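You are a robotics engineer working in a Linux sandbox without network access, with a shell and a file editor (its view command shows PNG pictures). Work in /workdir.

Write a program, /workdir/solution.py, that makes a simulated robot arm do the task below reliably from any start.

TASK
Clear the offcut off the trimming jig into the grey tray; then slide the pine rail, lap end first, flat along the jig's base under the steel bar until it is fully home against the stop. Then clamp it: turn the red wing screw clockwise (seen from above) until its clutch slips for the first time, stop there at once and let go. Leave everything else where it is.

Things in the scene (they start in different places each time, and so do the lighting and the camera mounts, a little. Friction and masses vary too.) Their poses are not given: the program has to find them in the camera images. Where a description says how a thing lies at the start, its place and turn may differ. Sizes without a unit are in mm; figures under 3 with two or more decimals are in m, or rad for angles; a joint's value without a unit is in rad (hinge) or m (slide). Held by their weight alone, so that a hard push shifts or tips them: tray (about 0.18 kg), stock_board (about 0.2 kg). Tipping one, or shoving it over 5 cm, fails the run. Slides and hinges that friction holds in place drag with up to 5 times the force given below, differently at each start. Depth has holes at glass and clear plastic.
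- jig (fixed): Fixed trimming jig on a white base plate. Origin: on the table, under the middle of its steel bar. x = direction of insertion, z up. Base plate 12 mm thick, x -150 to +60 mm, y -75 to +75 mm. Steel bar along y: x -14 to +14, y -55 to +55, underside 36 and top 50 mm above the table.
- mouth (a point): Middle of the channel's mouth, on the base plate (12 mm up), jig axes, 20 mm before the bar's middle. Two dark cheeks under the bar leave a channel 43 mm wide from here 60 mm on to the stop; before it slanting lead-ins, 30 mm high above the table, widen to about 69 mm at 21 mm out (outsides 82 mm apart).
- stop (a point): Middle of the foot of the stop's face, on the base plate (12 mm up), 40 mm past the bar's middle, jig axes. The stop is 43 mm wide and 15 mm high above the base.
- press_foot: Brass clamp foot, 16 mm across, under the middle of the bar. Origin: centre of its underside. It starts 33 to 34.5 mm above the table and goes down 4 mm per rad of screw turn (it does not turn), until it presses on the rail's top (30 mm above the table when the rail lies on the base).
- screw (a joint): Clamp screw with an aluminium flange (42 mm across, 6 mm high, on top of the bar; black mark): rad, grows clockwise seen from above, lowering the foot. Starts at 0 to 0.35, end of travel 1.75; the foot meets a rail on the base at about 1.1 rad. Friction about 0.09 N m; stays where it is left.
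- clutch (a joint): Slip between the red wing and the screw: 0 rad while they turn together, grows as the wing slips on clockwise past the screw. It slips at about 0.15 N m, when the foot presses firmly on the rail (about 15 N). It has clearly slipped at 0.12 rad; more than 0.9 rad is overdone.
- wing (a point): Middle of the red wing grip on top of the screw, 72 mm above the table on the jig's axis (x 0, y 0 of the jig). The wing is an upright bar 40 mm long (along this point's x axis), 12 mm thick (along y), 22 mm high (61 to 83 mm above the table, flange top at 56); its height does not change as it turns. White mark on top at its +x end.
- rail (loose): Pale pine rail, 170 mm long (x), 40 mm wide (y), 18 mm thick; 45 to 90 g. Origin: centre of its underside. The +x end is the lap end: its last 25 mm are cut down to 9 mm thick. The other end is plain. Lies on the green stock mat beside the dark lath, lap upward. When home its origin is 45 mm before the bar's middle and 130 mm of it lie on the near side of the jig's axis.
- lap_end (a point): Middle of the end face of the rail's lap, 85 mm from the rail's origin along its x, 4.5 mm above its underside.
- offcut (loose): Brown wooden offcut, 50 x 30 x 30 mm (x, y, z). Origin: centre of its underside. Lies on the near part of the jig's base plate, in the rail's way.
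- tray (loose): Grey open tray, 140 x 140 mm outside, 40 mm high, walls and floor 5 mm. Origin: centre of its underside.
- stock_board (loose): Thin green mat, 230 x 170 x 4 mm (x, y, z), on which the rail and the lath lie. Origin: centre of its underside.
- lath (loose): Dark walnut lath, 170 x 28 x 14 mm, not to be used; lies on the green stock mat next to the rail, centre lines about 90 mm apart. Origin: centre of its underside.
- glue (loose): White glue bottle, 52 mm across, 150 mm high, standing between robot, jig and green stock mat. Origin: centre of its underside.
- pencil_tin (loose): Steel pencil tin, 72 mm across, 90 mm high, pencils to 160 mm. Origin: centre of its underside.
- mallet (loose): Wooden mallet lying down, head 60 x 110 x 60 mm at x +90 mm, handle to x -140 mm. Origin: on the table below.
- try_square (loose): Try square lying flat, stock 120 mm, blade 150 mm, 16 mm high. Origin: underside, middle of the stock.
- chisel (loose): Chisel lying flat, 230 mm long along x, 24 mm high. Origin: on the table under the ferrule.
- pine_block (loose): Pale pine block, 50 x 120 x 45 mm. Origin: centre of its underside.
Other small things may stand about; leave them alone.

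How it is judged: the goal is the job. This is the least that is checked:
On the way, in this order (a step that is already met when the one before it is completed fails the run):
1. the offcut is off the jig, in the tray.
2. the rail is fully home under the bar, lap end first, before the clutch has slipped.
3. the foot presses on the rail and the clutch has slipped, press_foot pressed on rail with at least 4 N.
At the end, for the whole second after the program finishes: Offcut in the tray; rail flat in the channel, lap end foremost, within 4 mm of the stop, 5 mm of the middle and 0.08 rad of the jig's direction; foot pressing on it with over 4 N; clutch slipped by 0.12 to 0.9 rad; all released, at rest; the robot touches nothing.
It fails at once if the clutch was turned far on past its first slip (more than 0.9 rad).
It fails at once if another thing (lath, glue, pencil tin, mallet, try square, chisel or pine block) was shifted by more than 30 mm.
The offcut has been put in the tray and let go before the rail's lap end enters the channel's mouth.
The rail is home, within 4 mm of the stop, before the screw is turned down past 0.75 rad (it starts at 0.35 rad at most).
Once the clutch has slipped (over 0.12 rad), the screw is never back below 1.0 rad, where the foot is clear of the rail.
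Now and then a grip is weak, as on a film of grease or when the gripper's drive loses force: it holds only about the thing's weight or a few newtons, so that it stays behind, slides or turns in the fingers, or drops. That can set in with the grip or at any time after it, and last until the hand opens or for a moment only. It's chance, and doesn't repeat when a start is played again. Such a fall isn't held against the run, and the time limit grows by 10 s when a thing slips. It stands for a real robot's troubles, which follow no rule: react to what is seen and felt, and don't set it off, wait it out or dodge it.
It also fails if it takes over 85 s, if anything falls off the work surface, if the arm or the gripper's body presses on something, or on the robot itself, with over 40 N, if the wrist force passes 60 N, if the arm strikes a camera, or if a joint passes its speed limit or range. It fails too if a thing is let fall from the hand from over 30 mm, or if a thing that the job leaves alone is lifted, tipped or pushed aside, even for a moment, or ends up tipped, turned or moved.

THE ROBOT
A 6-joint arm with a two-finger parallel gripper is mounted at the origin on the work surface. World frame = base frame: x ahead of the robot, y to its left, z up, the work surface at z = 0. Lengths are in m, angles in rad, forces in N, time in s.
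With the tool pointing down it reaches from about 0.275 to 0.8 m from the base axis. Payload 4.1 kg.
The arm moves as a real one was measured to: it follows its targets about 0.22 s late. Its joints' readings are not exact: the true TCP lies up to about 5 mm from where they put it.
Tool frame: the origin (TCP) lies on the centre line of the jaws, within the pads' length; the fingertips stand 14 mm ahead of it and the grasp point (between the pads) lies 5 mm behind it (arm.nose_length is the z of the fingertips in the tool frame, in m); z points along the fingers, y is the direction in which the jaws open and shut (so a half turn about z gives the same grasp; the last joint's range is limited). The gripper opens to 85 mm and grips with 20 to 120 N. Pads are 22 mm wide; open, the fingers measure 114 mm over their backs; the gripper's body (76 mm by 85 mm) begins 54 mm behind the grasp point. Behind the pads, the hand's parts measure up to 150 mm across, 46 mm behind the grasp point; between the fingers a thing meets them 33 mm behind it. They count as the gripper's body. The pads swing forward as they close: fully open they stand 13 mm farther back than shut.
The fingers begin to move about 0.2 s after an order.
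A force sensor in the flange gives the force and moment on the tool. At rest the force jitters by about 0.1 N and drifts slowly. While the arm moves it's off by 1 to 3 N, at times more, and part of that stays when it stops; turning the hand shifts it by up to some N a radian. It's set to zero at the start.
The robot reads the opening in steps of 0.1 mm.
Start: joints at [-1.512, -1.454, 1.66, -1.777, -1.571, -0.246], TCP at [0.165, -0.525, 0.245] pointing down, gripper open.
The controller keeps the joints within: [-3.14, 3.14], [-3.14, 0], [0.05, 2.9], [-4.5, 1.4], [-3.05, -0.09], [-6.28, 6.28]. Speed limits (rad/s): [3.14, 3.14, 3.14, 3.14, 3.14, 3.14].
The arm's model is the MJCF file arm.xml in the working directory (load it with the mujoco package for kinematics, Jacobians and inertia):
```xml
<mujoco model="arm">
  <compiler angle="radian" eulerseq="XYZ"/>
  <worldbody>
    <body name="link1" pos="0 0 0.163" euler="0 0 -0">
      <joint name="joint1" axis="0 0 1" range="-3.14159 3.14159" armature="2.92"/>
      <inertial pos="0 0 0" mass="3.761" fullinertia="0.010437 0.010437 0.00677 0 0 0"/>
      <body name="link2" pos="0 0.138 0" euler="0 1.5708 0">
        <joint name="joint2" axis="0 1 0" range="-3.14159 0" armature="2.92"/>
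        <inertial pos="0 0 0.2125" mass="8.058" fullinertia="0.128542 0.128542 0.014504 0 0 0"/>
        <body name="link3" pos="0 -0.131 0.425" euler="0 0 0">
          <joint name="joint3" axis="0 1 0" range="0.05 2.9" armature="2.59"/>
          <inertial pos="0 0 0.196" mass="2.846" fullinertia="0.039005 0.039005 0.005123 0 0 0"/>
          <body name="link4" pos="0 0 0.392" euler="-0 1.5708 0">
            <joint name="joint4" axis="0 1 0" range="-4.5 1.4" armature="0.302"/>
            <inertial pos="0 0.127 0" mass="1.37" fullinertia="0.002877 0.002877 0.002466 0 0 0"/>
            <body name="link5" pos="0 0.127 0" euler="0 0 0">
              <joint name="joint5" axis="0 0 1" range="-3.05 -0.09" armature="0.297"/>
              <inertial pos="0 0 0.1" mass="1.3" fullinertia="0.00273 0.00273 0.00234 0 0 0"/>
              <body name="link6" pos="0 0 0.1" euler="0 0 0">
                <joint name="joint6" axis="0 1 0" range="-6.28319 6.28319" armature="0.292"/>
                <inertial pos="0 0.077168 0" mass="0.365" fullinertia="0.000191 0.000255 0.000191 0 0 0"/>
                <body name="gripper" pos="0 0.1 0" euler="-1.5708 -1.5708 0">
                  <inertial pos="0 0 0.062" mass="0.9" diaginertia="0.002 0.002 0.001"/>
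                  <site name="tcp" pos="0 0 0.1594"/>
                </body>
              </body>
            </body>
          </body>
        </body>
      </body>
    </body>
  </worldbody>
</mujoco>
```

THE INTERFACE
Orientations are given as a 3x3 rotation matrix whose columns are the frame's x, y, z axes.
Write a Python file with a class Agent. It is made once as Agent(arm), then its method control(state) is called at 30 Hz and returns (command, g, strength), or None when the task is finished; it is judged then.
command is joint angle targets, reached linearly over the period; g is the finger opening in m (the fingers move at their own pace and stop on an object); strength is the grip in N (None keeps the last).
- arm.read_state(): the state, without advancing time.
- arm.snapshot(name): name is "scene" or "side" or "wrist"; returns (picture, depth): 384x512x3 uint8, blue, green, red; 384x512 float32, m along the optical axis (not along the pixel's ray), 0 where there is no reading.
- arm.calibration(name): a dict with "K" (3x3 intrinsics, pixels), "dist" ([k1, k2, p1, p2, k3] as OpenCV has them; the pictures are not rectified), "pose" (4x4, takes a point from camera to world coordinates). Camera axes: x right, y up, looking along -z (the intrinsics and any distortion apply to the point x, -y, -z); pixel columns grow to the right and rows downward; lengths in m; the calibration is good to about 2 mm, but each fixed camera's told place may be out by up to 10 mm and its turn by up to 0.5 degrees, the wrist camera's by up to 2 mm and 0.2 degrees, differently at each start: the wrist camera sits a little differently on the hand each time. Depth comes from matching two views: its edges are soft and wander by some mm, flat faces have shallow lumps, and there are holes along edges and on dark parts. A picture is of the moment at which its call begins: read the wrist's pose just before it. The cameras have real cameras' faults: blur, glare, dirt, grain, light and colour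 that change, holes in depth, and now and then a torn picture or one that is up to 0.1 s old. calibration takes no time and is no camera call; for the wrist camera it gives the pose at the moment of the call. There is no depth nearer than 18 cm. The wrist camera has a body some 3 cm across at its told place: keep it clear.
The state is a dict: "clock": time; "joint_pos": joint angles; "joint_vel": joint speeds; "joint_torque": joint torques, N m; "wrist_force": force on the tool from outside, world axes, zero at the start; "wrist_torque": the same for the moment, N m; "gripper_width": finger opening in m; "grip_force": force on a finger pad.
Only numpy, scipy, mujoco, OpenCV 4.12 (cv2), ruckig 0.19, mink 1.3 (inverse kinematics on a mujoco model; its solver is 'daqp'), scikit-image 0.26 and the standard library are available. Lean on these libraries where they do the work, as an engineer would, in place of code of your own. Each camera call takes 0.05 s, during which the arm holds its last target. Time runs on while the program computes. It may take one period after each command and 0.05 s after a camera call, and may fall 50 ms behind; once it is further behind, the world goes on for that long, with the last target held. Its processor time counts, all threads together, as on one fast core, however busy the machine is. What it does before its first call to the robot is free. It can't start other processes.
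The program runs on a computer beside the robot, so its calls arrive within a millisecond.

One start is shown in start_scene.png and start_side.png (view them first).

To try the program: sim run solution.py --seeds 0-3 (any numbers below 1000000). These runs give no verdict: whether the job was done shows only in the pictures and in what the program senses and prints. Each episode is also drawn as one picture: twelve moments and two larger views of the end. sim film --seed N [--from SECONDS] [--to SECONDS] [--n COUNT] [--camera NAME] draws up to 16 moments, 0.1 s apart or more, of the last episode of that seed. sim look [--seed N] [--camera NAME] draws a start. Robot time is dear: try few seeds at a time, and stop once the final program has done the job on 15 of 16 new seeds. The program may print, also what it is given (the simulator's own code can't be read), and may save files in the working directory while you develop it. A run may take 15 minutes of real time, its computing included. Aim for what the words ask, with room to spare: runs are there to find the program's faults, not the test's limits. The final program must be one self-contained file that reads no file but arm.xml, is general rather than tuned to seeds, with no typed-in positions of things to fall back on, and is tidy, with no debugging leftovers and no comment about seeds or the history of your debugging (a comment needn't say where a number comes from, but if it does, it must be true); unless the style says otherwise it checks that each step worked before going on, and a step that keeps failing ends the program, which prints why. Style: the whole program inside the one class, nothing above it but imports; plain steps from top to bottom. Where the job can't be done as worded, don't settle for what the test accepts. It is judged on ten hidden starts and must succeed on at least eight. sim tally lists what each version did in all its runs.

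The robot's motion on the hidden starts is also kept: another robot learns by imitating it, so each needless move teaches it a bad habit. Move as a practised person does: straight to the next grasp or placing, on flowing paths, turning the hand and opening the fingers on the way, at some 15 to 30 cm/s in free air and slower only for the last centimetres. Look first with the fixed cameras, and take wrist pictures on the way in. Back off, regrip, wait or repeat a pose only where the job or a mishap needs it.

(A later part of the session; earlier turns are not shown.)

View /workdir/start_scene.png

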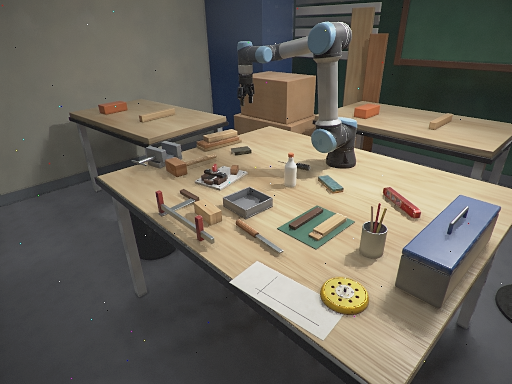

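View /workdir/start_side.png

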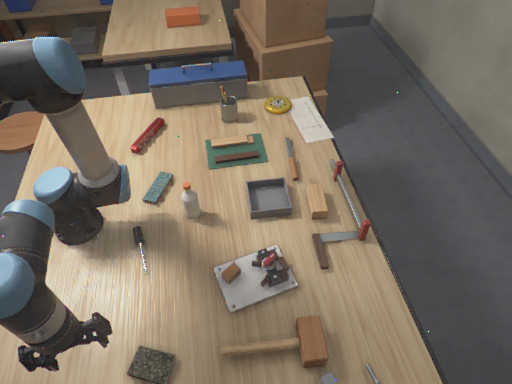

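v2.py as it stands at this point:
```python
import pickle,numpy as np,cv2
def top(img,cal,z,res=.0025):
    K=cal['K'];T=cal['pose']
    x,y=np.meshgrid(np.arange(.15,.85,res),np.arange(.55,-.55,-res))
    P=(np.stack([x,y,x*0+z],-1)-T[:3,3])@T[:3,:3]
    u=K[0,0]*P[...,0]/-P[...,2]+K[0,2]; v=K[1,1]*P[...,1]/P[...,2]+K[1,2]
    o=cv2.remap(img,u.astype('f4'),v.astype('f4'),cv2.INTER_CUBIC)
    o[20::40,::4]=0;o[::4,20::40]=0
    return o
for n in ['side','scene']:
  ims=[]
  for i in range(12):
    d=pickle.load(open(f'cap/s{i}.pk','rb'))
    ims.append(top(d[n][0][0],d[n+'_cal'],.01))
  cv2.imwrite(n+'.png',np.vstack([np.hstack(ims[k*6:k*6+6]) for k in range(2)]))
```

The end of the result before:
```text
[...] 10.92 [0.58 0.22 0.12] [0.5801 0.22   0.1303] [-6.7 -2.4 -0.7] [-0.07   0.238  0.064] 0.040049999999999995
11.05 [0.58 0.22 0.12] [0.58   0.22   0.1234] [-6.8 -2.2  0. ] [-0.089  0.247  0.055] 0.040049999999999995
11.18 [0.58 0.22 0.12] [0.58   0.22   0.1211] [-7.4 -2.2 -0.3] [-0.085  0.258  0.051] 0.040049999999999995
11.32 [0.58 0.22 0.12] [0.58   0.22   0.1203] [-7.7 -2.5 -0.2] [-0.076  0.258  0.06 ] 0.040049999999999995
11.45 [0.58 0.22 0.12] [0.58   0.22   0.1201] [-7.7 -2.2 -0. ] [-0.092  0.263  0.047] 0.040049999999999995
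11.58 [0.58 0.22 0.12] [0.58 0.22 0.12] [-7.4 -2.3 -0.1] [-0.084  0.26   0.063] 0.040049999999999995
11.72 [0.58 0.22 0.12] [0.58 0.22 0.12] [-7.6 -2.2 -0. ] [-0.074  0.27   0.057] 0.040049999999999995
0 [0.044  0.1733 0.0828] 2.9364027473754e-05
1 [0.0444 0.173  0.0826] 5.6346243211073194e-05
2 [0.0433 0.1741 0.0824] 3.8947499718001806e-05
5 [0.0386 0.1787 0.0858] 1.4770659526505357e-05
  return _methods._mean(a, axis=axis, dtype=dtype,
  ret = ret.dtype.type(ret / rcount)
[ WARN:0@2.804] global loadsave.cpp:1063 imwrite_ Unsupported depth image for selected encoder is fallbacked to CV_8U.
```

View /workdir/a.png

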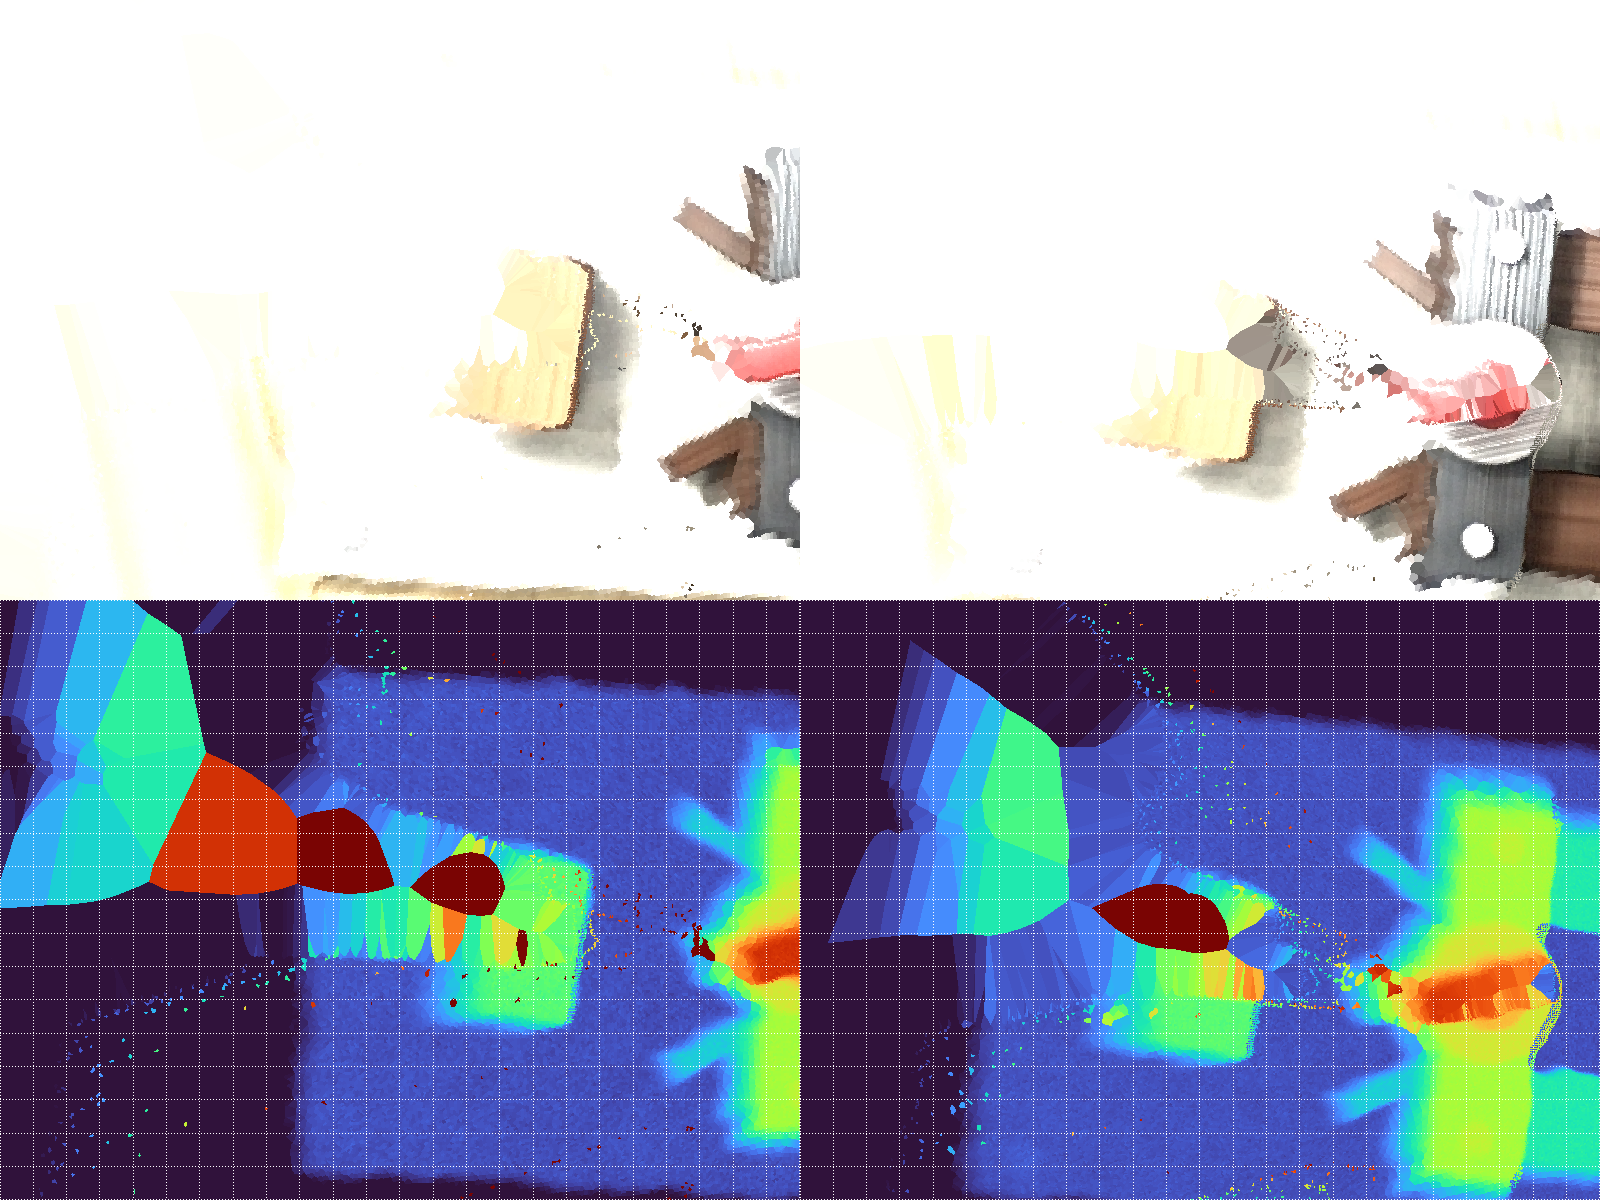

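```bash
cd /workdir; mv cap/s0.pk cap/t; mv cap/s1.pk cap/s0.pk; mv cap/t cap/s1.pk
cat > solution.py <<'E'
import cv2
import mink
import mujoco
import numpy as np
import ruckig
from scipy.ndimage import map_coordinates
from scipy.optimize import least_squares
from scipy.spatial import cKDTree
from scipy.spatial.transform import Rotation


class Agent:
    """Clears the jig, slides the rail home and clamps it.

    The job is a generator: each `yield` lets one control period pass. A pose is
    (x, y, z, yaw, pitch, roll); the hand's x axis points to its camera's side
    and its z axis up. A shape is a list of top faces (x0, x1, y0, y1, height).
    """

    JIG = [(-.150, .060, -.075, .075, .012), (-.014, .014, -.055, .055, .050)]
    TRAY = [(-.072, .072, -.072, .072, .030), (-.060, .060, -.060, .060, .005)]
    MAT = [(-.115, .115, -.085, .085, 1.)]
    RAIL = [(-.085, .085, -.020, .020, 1.)]

    PERIOD = 1 / 30
    FAST = .28          # m/s in free air
    CARRY = .09         # height of a carried thing's underside: over the wing
    RAIL_GRIP = -.019   # along the rail; keeps the fingers short of the lead-ins
    RAIL_HOME = -.045   # the rail's origin along the jig when it is home
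    RAIL_START = -.133  # the same with the lap end just before the lead-ins
    TRIES = 4

    def __init__(self, arm):
        cv2.setNumThreads(1)
        self.arm = arm
        model = mujoco.MjModel.from_xml_path("arm.xml")
        self.planned = mink.Configuration(model)
        self.measured = mink.Configuration(model)
        self.task = mink.FrameTask("tcp", "site", 1., 1.)
        self.limits = [mink.ConfigurationLimit(model)]
        self.tool_axes = np.diag([1., -1., -1.])
        self.sense(arm.read_state())
        self.planned.update(self.state["joint_pos"])
        self.goal = self.pose.copy()    # where the strokes under way will end
        self.target = self.pose.copy()  # where they have got to
        self.strokes = []
        self.opening, self.strength = .085, 40.
        self.floor = 0.                 # the table's height as the arm reckons it
        self.rays = {name: self.pixel_rays(name) for name in ("side", "wrist")}
        self.steps = self.job()

    def control(self, state):
        self.sense(state)
        try:
            next(self.steps)
        except StopIteration:
            return None
        except RuntimeError as reason:
            print("Stopped:", reason)
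            return None
        self.advance()
        return self.joint_targets(), self.opening, self.strength

    # ------------------------------------------------------------------ the job

    def job(self):
        self.survey()
        yield from self.clear_offcut()
        yield from self.fit_rail()
        yield from self.clamp()
        print("Done: offcut in the tray, rail home and clamped.")

    def survey(self):
        """Find everything roughly with the fixed side camera."""
        shots = [self.arm.snapshot("side") for _ in range(3)]
        picture, depth = (np.median(part, axis=0).astype(np.float32) for part in zip(*shots))
        view = self.make_view("side", picture, depth, self.arm.calibration("side"))
        points = view["points"]
        reach = np.hypot(points[..., 0], points[..., 1])
        near = (reach > .22) & (reach < .9) & (points[..., 2] > -.02) & (points[..., 2] < .19)
        points, colour = points[near], picture[near] + 8
        height = points[:, 2]
        colour /= np.median(colour[abs(height) < .004], axis=0)
        self.tall = cKDTree(points[height > .1][:, :2])

        turns = np.radians(np.arange(-180, 180, 10))
        low = np.clip(height, 0, .05)
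        self.jig = self.match(points, low, self.JIG, turns)
        self.tray = self.match(points, low, self.TRAY, turns[14:23])
        green = np.log(colour[:, 1] / colour[:, 2])
        green = np.clip(green / np.percentile(green, 99), 0, 1)
        mat = self.match(points, green, self.MAT, turns[9:27])
        on_mat = (abs(self.local(mat, points)[:, :2]) < (.125, .095)).all(axis=1)
        pine = on_mat * np.clip(height / .015, 0, 1) * np.clip(colour[:, 2], 0, 1)
        self.rail = self.match(points, pine, self.RAIL, turns[9:27])

        spots = self.local(self.jig, points)
        offcut = (abs(spots[:, 0] + .1) < .05) & (abs(spots[:, 1]) < .07) & (height > .03)
        if offcut.sum() < 10:
            raise RuntimeError("no jig with an offcut on it is in sight")
        self.offcut = np.r_[np.median(points[offcut], axis=0)[:2], 0, self.jig[3:]]

    def clear_offcut(self):
        """Move the offcut from the jig into the tray."""
        views = yield from self.look_down(self.offcut, .23, .07)
        rough = self.jig
        self.measure_jig(views)
        for thing in (self.tray, self.rail):
            thing[:2] += self.jig[:2] - rough[:2]
        for _ in range(self.TRIES):
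            if (yield from self.carry_offcut(views)):
                return
            views = yield from self.look_down(self.offcut, .25, .07)
            if self.offcut_in_tray(views[-1]):
                return
        raise RuntimeError("the offcut could not be put in the tray")

    def carry_offcut(self, views):
        top, size = self.find_face(views, [(.05, .03), (.03, .03)], self.offcut, "offcut")
        thickness = .03 if size[0] > size[1] else .05
        grasp, width = self.choose_grasp(views[-1], top, size)
        self.offcut = grasp.copy()
        if not (yield from self.grip(grasp, width, 30.)):
            return False
        hang = thickness - .009
        lifted = self.level(grasp, self.CARRY + hang)
        over_tray = self.level(np.r_[self.tray[:3], grasp[3:]], self.CARRY + hang)
        for pose, blend in ((lifted, .04), (over_tray, .04)):
            self.glide(pose)
            if not (yield from self.hold_on(width, blend)):
                self.offcut = self.pose.copy()
                return False
        self.offcut = over_tray
        yield from self.move(self.level(over_tray, .017 + hang), blend=.012)
        yield from self.feel(self.level(over_tray, .006 + hang), .04, 6.)
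        yield from self.release(width + .016)
        yield from self.move(self.level(over_tray, .15), blend=.06)
        self.glide(self.level(self.rail_grasp(self.rail), .19))
        while self.pose[2] < self.floor + .1:
            yield
        return self.offcut_in_tray(self.wrist_view())

    def fit_rail(self):
        """Fetch the rail and slide it home."""
        gap = None
        for _ in range(self.TRIES):
            if gap is None or gap > .055:
                views = yield from self.look_down(self.rail_grasp(self.rail), .19, .07)
                self.rail = self.find_rail(views)
                if not (yield from self.fetch_rail()):
                    gap = None
                    continue
            else:
                self.rail = self.on_jig(self.RAIL_HOME - gap)
                if not (yield from self.grip(self.rail_grasp(self.rail), .04, 40.)):
                    continue
            yield from self.slide_rail()
            yield from self.release(.06)
            yield from self.move(self.level(self.goal, .175), blend=.09)
            views = yield from self.look_down(self.on_jig(-.02, self.wing_turn), .175, .06)
            self.measure_jig(views)
            gap = self.rail_gap(views)
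            print("gap", gap)
            if gap is not None and gap < .0025:
                return
            self.rail = self.on_jig(self.RAIL_START)
        raise RuntimeError("the rail could not be brought home")

    def fetch_rail(self):
        """Carry the rail to the jig and lay it on the base before the lead-ins."""
        grasp = self.rail_grasp(self.rail)
        if not (yield from self.grip(grasp, .04, 40.)):
            return False
        landing = self.rail_grasp(self.on_jig(self.RAIL_START))
        for pose in (grasp, landing):
            self.glide(self.level(pose, self.CARRY + .015))
            if not (yield from self.hold_on(.04, .035)):
                self.rail = self.shifted(self.pose, -self.RAIL_GRIP)
                return False
            self.wrist_view()
        yield from self.move(self.shifted(landing, z=.008), blend=.004)
        yield from self.feel(self.shifted(landing, z=-.004), .012, 4.)
        print("touch", self.pose[2] - landing[2])
        return True

    def slide_rail(self):
        """Push the rail along the base until the stop is felt."""
        home = self.rail_grasp(self.on_jig(self.RAIL_HOME))
        home[2] = self.goal[2]
        if (yield from self.feel(self.shifted(home, -.007), .06, 15., blend=.002, give=True)):
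            print("early")
            return
        hit = yield from self.feel(self.shifted(home, .005), .012, 8., give=True)
        print("stop", hit, self.local(home, self.pose[:3]))

    def clamp(self):
        """Turn the wing until the clutch slips."""
        grasp = self.on_jig(0, self.wing_turn)
        grasp[2] += .066
        yield from self.grip(grasp, .012, 40.)
        self.wrist_view()
        self.glide(grasp - (0, 0, 0, 1.45, 0, 0), .1)
        n = 0
        while self.strokes:
            n += 1
            if n % 8 == 0:
                self.wrist_view()
            yield
        yield from self.pause(.4)
        self.wrist_view()
        yield from self.release(.04)
        yield from self.move(self.level(self.goal, .16))
        yield from self.pause(.4)
        self.wrist_view()

    # ------------------------------------------------------------------- skills

    def look_down(self, place, height, opening):
        """Travel to above a place and take two wrist views while starting down."""
        self.opening = opening
        yield from self.move(self.level(place, height), blend=.01)
        self.glide(self.level(place, height - .025), .04)
        while np.hypot(*self.velocity[:2]) > .012 or abs(self.velocity[3]) > .06 or self.velocity[2] > 0:
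            yield
        views = []
        for _ in range(2):
            views.append(self.wrist_view())
            yield
        # On the way down a late picture shows the table too low.
        self.floor = max(view["floor"] for view in views)
        return views

    def grip(self, grasp, width, strength):
        """Come down on a grasp and close; tell whether the thing is held."""
        self.opening, self.strength = min(width + .028, .085), strength
        above = self.shifted(grasp, z=.05)
        if np.linalg.norm(self.goal[:3] - above[:3]) > .01:
            yield from self.move(above, blend=.03)
        yield from self.move(self.shifted(grasp, z=.02), .2, blend=.012)
        if (yield from self.feel(grasp, .08, 15.)):
            return False
        self.opening = 0.
        yield from self.pause(.3)
        for _ in range(30):
            before = self.state["gripper_width"]
            yield
            if abs(self.state["gripper_width"] - before) < .0002 and before < width + .005:
                break
        yield from self.pause(.1)
        return abs(self.state["gripper_width"] - width) < .005

    def hold_on(self, width, blend):
        """Carry on with the move; stop and tell if the thing has left the fingers."""
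        while self.remaining() > blend:
            yield
            if self.state["gripper_width"] < width - .006:
                self.halt()
                return False
        return True

    def release(self, opening):
        self.opening = opening
        for _ in range(30):
            yield
            if self.state["gripper_width"] > opening - .01:
                return
        raise RuntimeError("the fingers do not open")

    def feel(self, pose, speed, limit, blend=0., give=False):
        """Move until a force resists, and tell whether one did."""
        way = pose[:3] - self.goal[:3]
        way /= np.linalg.norm(way)
        free = self.force.copy()
        self.glide(pose, speed)
        while self.remaining() > blend or (not blend and np.linalg.norm(self.velocity[:3]) > .25 * speed):
            yield
            force = self.force - free
            if -force @ way > limit:
                self.strokes = []
                self.goal = self.pose.copy()
                return True
            if give:
                across = force - way * (force @ way)
                self.goal[:3] += 1e-4 * self.PERIOD * (across - np.clip(across, -3, 3))
        return False

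    # ------------------------------------------------------------------- motion

    def sense(self, state):
        self.measured.update(state["joint_pos"])
        tool = self.measured.get_transform_frame_to_world("tcp", "site").as_matrix()
        pose = np.r_[tool[:3, 3], Rotation.from_matrix(tool[:3, :3] @ self.tool_axes).as_euler("ZYX")]
        force = state["wrist_force"]
        if hasattr(self, "pose"):
            pose[3] = self.nearest(pose[3], self.pose[3])
            self.velocity = (pose - self.pose) / max(state["clock"] - self.state["clock"], self.PERIOD)
            force = (force + self.force) / 2
        self.state, self.pose, self.force = state, pose, force

    def glide(self, pose, speed=FAST):
        """Start a smooth stroke to a pose; it overlaps with those still under way."""
        step = pose - self.goal
        length = max(np.linalg.norm(step[:3]), .2 * abs(step[3:]).max())
        if length < 1e-5:
            return
        limits = ruckig.InputParameter(1)
        limits.target_position = [length]
        limits.max_velocity, limits.max_acceleration, limits.max_jerk = [speed], [.9], [6.]
        profile = ruckig.Trajectory(1)
        ruckig.Ruckig(1).calculate(limits, profile)
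        self.strokes.append(dict(step=step, bow=self.detour(step), length=length,
                                 profile=profile, time=0., done=0.))
        self.goal = np.array(pose)

    def detour(self, step):
        """The least sideways bow that keeps the hand and its load off tall things."""
        run = np.hypot(*step[:2])
        if run < .1 or self.goal[2] + min(step[2], 0) > .2:
            return np.zeros(6)
        side = np.r_[-step[1], step[0], 0, 0, 0, 0] / run
        done = np.linspace(0, 1, 21)[:, None]
        path = self.goal[:2] + done * step[:2]

        def cost(bow):
            room = self.tall.query(path + 4 * done * (1 - done) * bow * side[:2])[0]
            return np.maximum(.115 - room, 0).sum() + .05 * abs(bow)
        return side * min(np.linspace(-.16, .16, 17), key=cost)

    def advance(self):
        self.target = self.goal.copy()
        for stroke in self.strokes:
            stroke["time"] = min(stroke["time"] + self.PERIOD, stroke["profile"].duration)
            done = stroke["done"] = stroke["profile"].at_time(stroke["time"])[0][0] / stroke["length"]
            self.target += (1 - done) * (4 * done * stroke["bow"] - stroke["step"])
        self.strokes = [s for s in self.strokes if s["time"] < s["profile"].duration]

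    def joint_targets(self):
        turn = mink.SO3.from_matrix(self.rotation(self.target) @ self.tool_axes)
        self.task.set_target(mink.SE3.from_rotation_and_translation(turn, self.target[:3]))
        for _ in range(2):
            change = mink.solve_ik(self.planned, [self.task], 1., "daqp", 1e-6, limits=self.limits)
            self.planned.integrate_inplace(np.clip(change, -.04, .04), 1.)
        return self.planned.q.copy()

    def remaining(self):
        return sum((1 - stroke["done"]) * stroke["length"] for stroke in self.strokes)

    def move(self, pose, speed=FAST, blend=0.):
        self.glide(pose, speed)
        while self.remaining() > blend:
            yield

    def halt(self):
        self.strokes = []
        self.goal = self.target.copy()

    def pause(self, seconds):
        for _ in range(round(seconds / self.PERIOD)):
            yield

    # ----------------------------------------------------------------- geometry

    @staticmethod
    def rotation(pose):
        return Rotation.from_euler("ZYX", pose[3:]).as_matrix()

    @staticmethod
    def nearest(angle, to, period=2 * np.pi):
        return angle + period * np.round((to - angle) / period)

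    def local(self, pose, points):
        return (points - pose[:3]) @ self.rotation(pose)

    def shifted(self, pose, x=0., y=0., z=0.):
        return np.r_[pose[:3] + self.rotation(pose) @ (x, y, z), pose[3:]]

    def level(self, pose, height):
        """The hand upright over a pose, at a height above the table."""
        return np.r_[pose[:2], self.floor + height, pose[3], 0, 0]

    def on_jig(self, x, turn=0.):
        """A pose on the base plate's centre line."""
        return self.shifted(self.jig, x, 0, .012) + (0, 0, 0, turn, 0, 0)

    def rail_grasp(self, rail):
        return self.shifted(rail, self.RAIL_GRIP, 0, self.arm.nose_length + .002)

    # --------------------------------------------------------------- perception

    def pixel_rays(self, name):
        camera = self.arm.calibration(name)
        pixels = np.mgrid[:512, :384].T.reshape(-1, 1, 2).astype(np.float32)
        x, y = cv2.undistortPoints(pixels, camera["K"], camera["dist"]).reshape(384, 512, 2).transpose(2, 0, 1)
        return np.dstack([x, -y, -np.ones_like(x)])

    def wrist_view(self):
        camera = self.arm.calibration("wrist")
        picture, depth = self.arm.snapshot("wrist")
        return self.make_view("wrist", picture, cv2.medianBlur(depth, 3), camera)

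    def make_view(self, name, picture, depth, camera):
        """A point per pixel, with the camera's tilt and height set right by the table."""
        turn, place = camera["pose"][:3, :3], camera["pose"][:3, 3].copy()
        cloud = self.rays[name] * np.where(depth > 0, depth, np.nan)[..., None]
        sample = cloud[::6, ::6].reshape(-1, 3) @ turn.T
        sample = sample[(abs(sample[:, 2] + place[2]) < .02) & (np.hypot(*(sample + place).T[:2]) < 1)]
        floor = self.floor
        if len(sample) > 300:
            terms = np.c_[sample[:, :2], np.ones(len(sample))]
            plane = np.r_[0, 0, np.percentile(sample[:, 2], 20)]
            for band in (.004, .003, .002, .0015):
                table = abs(sample[:, 2] - terms @ plane) < band * max(1, 2 * place[2])
                plane = np.linalg.lstsq(terms[table], sample[table, 2], rcond=None)[0]
            turn = Rotation.from_rotvec((-plane[1], plane[0], 0)).as_matrix() @ turn
            floor = place[2] + plane[2]
        place[2] -= floor
        points = cv2.transform(cloud, np.c_[turn, place])
        return dict(points=points, picture=picture, depth=depth, floor=floor,
                    turn=turn, place=place, K=camera["K"], dist=camera["dist"])

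    @staticmethod
    def sample(view, image, spots):
        """An image's values where given points (z above the table) appear."""
        ahead = (spots.reshape(-1, 3) - view["place"]) @ view["turn"] * (1, -1, -1)
        flat = ahead[:, :2] / ahead[:, 2:]
        square = (flat ** 2).sum(axis=1, keepdims=True)
        k1, k2, p1, p2, k3 = view["dist"]
        flat = (flat * (1 + np.polyval((k3, k2, k1, 0), square) + 2 * flat @ [[p2], [p1]])
                + square * (p2, p1))
        pixels = flat * np.diag(view["K"])[:2] + view["K"][:2, 2]
        return map_coordinates(image, pixels.T[::-1], order=1, cval=np.nan).reshape(spots.shape[:-1])

    def match(self, points, values, shape, turns, cell=.005):
        """The pose at which a shape, bare all round, best matches a map of values."""
        corner = points[:, :2].min(axis=0) - .1
        index = ((points[:, :2] - corner) / cell + .5).astype(int)
        size = index.max(axis=0) + int(.1 / cell)
        total, count = (cv2.GaussianBlur(np.bincount(index @ (size[1], 1), weights, size.prod())
                                         .reshape(size).astype(np.float32), (0, 0), .7)
                        for weights in (values, None))
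        chart = total / (count + 1e-3)
        margin = .015
        x0, x1, y0, y1, _ = shape[0]
        shape = [(x0 - margin, x1 + margin, y0 - margin, y1 + margin, 0)] + shape
        half = int(np.hypot(max(-x0, x1) + margin, y1 + margin) / cell)
        chart = np.pad(chart, half)
        grid = np.mgrid[-half:half + 1, -half:half + 1] * cell

        def attempt(turn):
            x, y = np.cos(turn) * grid[0] + np.sin(turn) * grid[1], np.cos(turn) * grid[1] - np.sin(turn) * grid[0]
            model = np.full(x.shape, np.nan, np.float32)
            for x0, x1, y0, y1, value in shape:
                model[(x >= x0) & (x <= x1) & (y >= y0) & (y <= y1)] = value
            model = np.nan_to_num(model - np.nanmean(model))
            _, score, _, at = cv2.minMaxLoc(cv2.matchTemplate(chart, model / np.linalg.norm(model), cv2.TM_CCORR))
            return score, *(corner + cell * np.array(at[::-1])), turn
        best = max(map(attempt, turns))
        _, x, y, turn = max(best, *map(attempt, best[3] + np.radians([-6, -3, 3, 6])))
        return np.array([x, y, 0, turn, 0, 0])

    def fit_edges(self, views, pose, shape, search):
        """Refine an upright pose by where the shape's top faces fall away."""
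        spots, normals = [], []
        for x0, x1, y0, y1, z in shape:
            corners = np.array([(x0, y0, z), (x1, y0, z), (x1, y1, z), (x0, y1, z)])
            for a, b in zip(corners, np.roll(corners, -1, axis=0)):
                length = np.linalg.norm(b - a)
                for along in np.arange(.004, length - .003, .002):
                    spots.append(a + (b - a) * along / length)
                    normals.append(np.cross(b - a, (0, 0, 1)) / length)
        spots, normals = np.array(spots), np.array(normals)
        offsets = np.linspace(-search, search, 25)
        lines = spots[:, None] + offsets[:, None] * normals[:, None]
        lines = lines @ self.rotation(pose).T + (*pose[:2], 0)
        drop = np.concatenate([spots[:, 2:] - self.sample(view, view["points"][..., 2], lines) for view in views])
        edge = (abs(drop[:, :-1]) < .005) & (drop[:, 1:] >= .005)
        row, column = np.nonzero(edge & (edge.sum(axis=1, keepdims=True) == 1))
        if len(row) < 80:
            raise RuntimeError("the jig's edges cannot be made out")
        inner, outer = drop[row, column], drop[row, column + 1]
        found = offsets[column] + (.005 - inner) / (outer - inner) * (offsets[1] - offsets[0])
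        spots, normals = spots[row % len(spots)], normals[row % len(spots)]
        # Soft edges make each face look smaller all round: one more unknown per face.
        terms = np.column_stack([normals[:, :2], np.cross(spots, normals)[:, 2]]
                                + [spots[:, 2] == face[4] for face in shape])
        x, y, turn = least_squares(lambda p: terms @ p - found, np.zeros(terms.shape[1]), lambda p: terms,
                                   loss="soft_l1", f_scale=.0007).x[:3]
        return self.shifted(pose, x, y) + (0, 0, 0, turn, 0, 0)

    def measure_jig(self, views):
        """Place the jig exactly and read the wing's turn on it."""
        for search in (.024, .008, .006):
            self.jig = self.fit_edges(views, self.jig, self.JIG, search)
        self.jig[2] = 0
        spots = self.local(self.jig, np.concatenate([view["points"][view["points"][..., 2] > .074] for view in views]))
        spots = spots[(np.hypot(*spots.T[:2]) < .024) & (spots[:, 2] < .088), :2]
        self.jig[2] = self.floor
        if len(spots) > 400:
            x, y = np.linalg.eigh(np.cov(spots.T))[1][:, 1]
            self.wing_turn = self.nearest(np.arctan2(y, x), 0, np.pi)
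        print("jig", self.jig, self.wing_turn, spots.mean(axis=0), len(spots))

    def find_face(self, views, sizes, near, name):
        """The pose and size of the flat top face, of one of these sizes, that fits best."""
        found = []
        for view in views:
            points = view["points"][::2, ::2]
            smooth = cv2.blur(points, (3, 3)) if False else points
            normal = np.cross(smooth[2:, 1:-1] - smooth[:-2, 1:-1], smooth[1:-1, 2:] - smooth[1:-1, :-2])
            points = points[1:-1, 1:-1]
            flat = (abs(normal[..., 2]) > .8 * np.linalg.norm(normal, axis=2)) & (points[..., 2] > .01)
            flat = cv2.morphologyEx(flat.astype(np.uint8), cv2.MORPH_OPEN, np.ones((3, 3)))
            _, labels, stats, _ = cv2.connectedComponentsWithStats(flat, connectivity=4)
            for label in 1 + np.flatnonzero(stats[1:, cv2.CC_STAT_AREA] > 80):
                patch = points[labels == label]
                centre = patch.mean(axis=0)
                up = np.linalg.eigh(np.cov(patch.T))[1][:, 0]
                up = up * np.sign(up[2]) if abs(up[2]) < .997 else np.array([0, 0, 1.])
                tilt = Rotation.align_vectors([up], [(0, 0, 1)])[0]
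                middle, extent, angle = cv2.minAreaRect(tilt.inv().apply(patch - centre)[:, :2].astype(np.float32))
                angle = np.radians(angle + 90 * (extent[1] > extent[0]))
                pose = np.r_[centre + tilt.apply((*middle, 0)),
                             (tilt * Rotation.from_euler("z", angle)).as_euler("ZYX")]
                for size in sizes:
                    misfit = abs(np.array(size) - .004 - sorted(extent)[::-1]).max()
                    if misfit < .007:
                        found.append((misfit + .03 * np.hypot(*(pose - near)[:2]), pose, size, extent))
        if not found:
            raise RuntimeError(f"the {name} is not in sight")
        print(name, [(f[1], f[3]) for f in found])
        _, pose, size, _ = min(found, key=lambda face: face[0])
        pose[2] += self.floor
        return pose, size

    def turned(self, pose, angle):
        """A pose turned about its own z axis, with the yaw nearest the hand's."""
        angles = (Rotation.from_euler("ZYX", pose[3:]) * Rotation.from_euler("z", angle)).as_euler("ZYX")
        return np.r_[pose[:3], self.nearest(angles[0], self.goal[3]), angles[1:]]

    def choose_grasp(self, view, top, size):
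        """The grasp on the offcut with room for the fingers and the least turn."""
        points = view["points"][::3, ::3].reshape(-1, 3) + (0, 0, self.floor)
        options = []
        for quarter in range(4):
            grasp = self.shifted(self.turned(top, quarter * np.pi / 2), z=-.009)
            width = size[1 - quarter % 2]
            x, y, z = self.local(grasp, points).T
            blocked = (abs(x) < .016) & (abs(abs(y) - width / 2 - .022) < .012) & (z > -.014)
            cost = abs(grasp[3] - self.goal[3]) + 20 * width + max(blocked.sum() - 3, 0)
            options.append((cost, grasp, width))
        return min(options, key=lambda option: option[0])[1:]

    def offcut_in_tray(self, view):
        spots = self.local(self.tray, view["points"][::3, ::3].reshape(-1, 3))
        inside = (abs(spots[:, :2]) < .05).all(axis=1) & (abs(spots[:, 2] - .042) < .018)
        print("in tray", inside.sum())
        return inside.sum() > 30

    def find_rail(self, views):
        """The rail's pose, its x axis towards the lap."""
        top, _ = self.find_face(views, [(.145, .04)], self.rail, "rail")
        points = views[-1]["points"][::2, ::2].reshape(-1, 3) + (0, 0, self.floor)
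        x, y, z = self.local(top, points).T
        lap = (abs(abs(x) - .086) < .008) & (abs(y) < .015) & (abs(z + .009) < .003)
        print("lap", (x[lap] > 0).sum(), (x[lap] < 0).sum())
        if lap.sum() < 10:
            raise RuntimeError("the rail's lap is not in sight")
        top = self.turned(top, 0 if np.median(x[lap]) > 0 else np.pi)
        return self.shifted(top, .0125, 0, -.018)

    def rail_gap(self, views):
        """How far the rail is from the stop, by its plain end; None if it is not there."""
        x, y = np.meshgrid(np.arange(-.24, -.07, .0005), np.linspace(-.012, .012, 9))
        spots = np.dstack([x, y, np.full_like(x, .03)]) @ self.rotation(self.jig).T + (*self.jig[:2], 0)
        height = np.concatenate([self.sample(view, view["points"][..., 2], spots) for view in views])
        ends = np.nonzero((height[:, :-1] < .024) & (abs(height[:, 1:] - .03) <= .006))[1]
        if len(ends) < 6:
            return None
        return self.RAIL_HOME - .085 - np.median(x[0, ends])
E
cat > rec.py <<'E'

_A=Agent
import pickle, os, time
np.set_printoptions(precision=4,suppress=True,linewidth=200)
class _Arm:
    def __init__(s,a): s.a=a; s.nose_length=a.nose_length; s.pics=[]; s.t=0
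    def read_state(s): return s.a.read_state()
    def calibration(s,n): return s.a.calibration(n)
    def snapshot(s,n):
        c=s.a.calibration(n); r=s.a.snapshot(n); s.pics.append((n,s.t,r[0],r[1],c)); return r
class Agent(_A):
    def __init__(s,arm):
        s.log=[]; s.key='%.4f'%arm.calibration('side')['pose'][0,3]; print('key',s.key)
        super().__init__(_Arm(arm))
    def hook(s,r): return r
    def control(s,st):
        s.arm.t=st['clock']
        try: r=super().control(st)
        except Exception:
            import traceback; print(traceback.format_exc()); r=None
        g=s.steps; names=[]
        while g is not None and hasattr(g,'gi_code'): names.append(g.gi_code.co_name); g=g.gi_yieldfrom
        s.where='/'.join(names[1:])
        if r is not None: r=s.hook(r)
        s.log.append(dict(st,pose=s.pose.copy(),target=s.target.copy(),where=s.where,opening=s.opening))
        if r is None or st['clock']>84:
            os.makedirs('logs',exist_ok=True)
            pickle.dump(dict(log=s.log,pics=s.arm.pics,jig=s.jig,floor=s.floor),open('logs/%s.pk'%s.key,'wb')); return None
        return r
E
cat > go.sh <<'E'
cat solution.py rec.py $2 > dbg.py; sim run dbg.py --seeds $1
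E
cat > t1.py <<'E'
import pickle,numpy as np,cv2,time
from solution import Agent
class Fake:
    nose_length=.014
    def __init__(s,d): s.d=d;s.i=0
    def read_state(s): return s.d['state']
    def calibration(s,n): return s.d[n+'_cal']
    def snapshot(s,n): s.i+=1; return s.d[n][s.i%3]
ims=[]
for i in range(12):
    d=pickle.load(open(f'cap/s{i}.pk','rb'));a=Agent(Fake(d));t=time.process_time();a.survey();print(time.process_time()-t)
    cal=d['side_cal'];K=cal['K'];T=cal['pose'];im=cv2.resize(d['side'][0][0],None,fx=2,fy=2)
    for p,sh,z in [(a.jig,a.JIG[0],.012),(a.jig,a.JIG[1],.05),(a.tray,a.TRAY[0],.04),(a.rail,a.RAIL[0],.022),(a.offcut,(-.01,.01,-.01,.01),.042)]:
        P=np.array([a.shifted(p,x,y,z)[:3] for x,y in [(sh[0],sh[2]),(sh[1],sh[2]),(sh[1],sh[3]),(sh[0],sh[3])]]);P=(P-T[:3,3])@T[:3,:3]
        cv2.polylines(im,[(2*np.c_[K[0,0]*P[:,0]/-P[:,2]+K[0,2],K[1,1]*P[:,1]/P[:,2]+K[1,2]]).astype('i4')],True,(255,0,255))
    ims.append(im[220:680,330:700])
cv2.imwrite('a.png',np.vstack([np.hstack(ims[k*4:k*4+4]) for k in range(3)]))
E
python t1.py
```

View /workdir/a.png

```text
0.3507715459999998
0.3235679599999999
0.3522496190000002
0.3702870360000001
0.288655667
0.2835446049999999
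0.3146836660000001
0.23197057199999982
0.2982822029999994
0.3420135479999997
0.2944685179999995
0.21810492499999956
```

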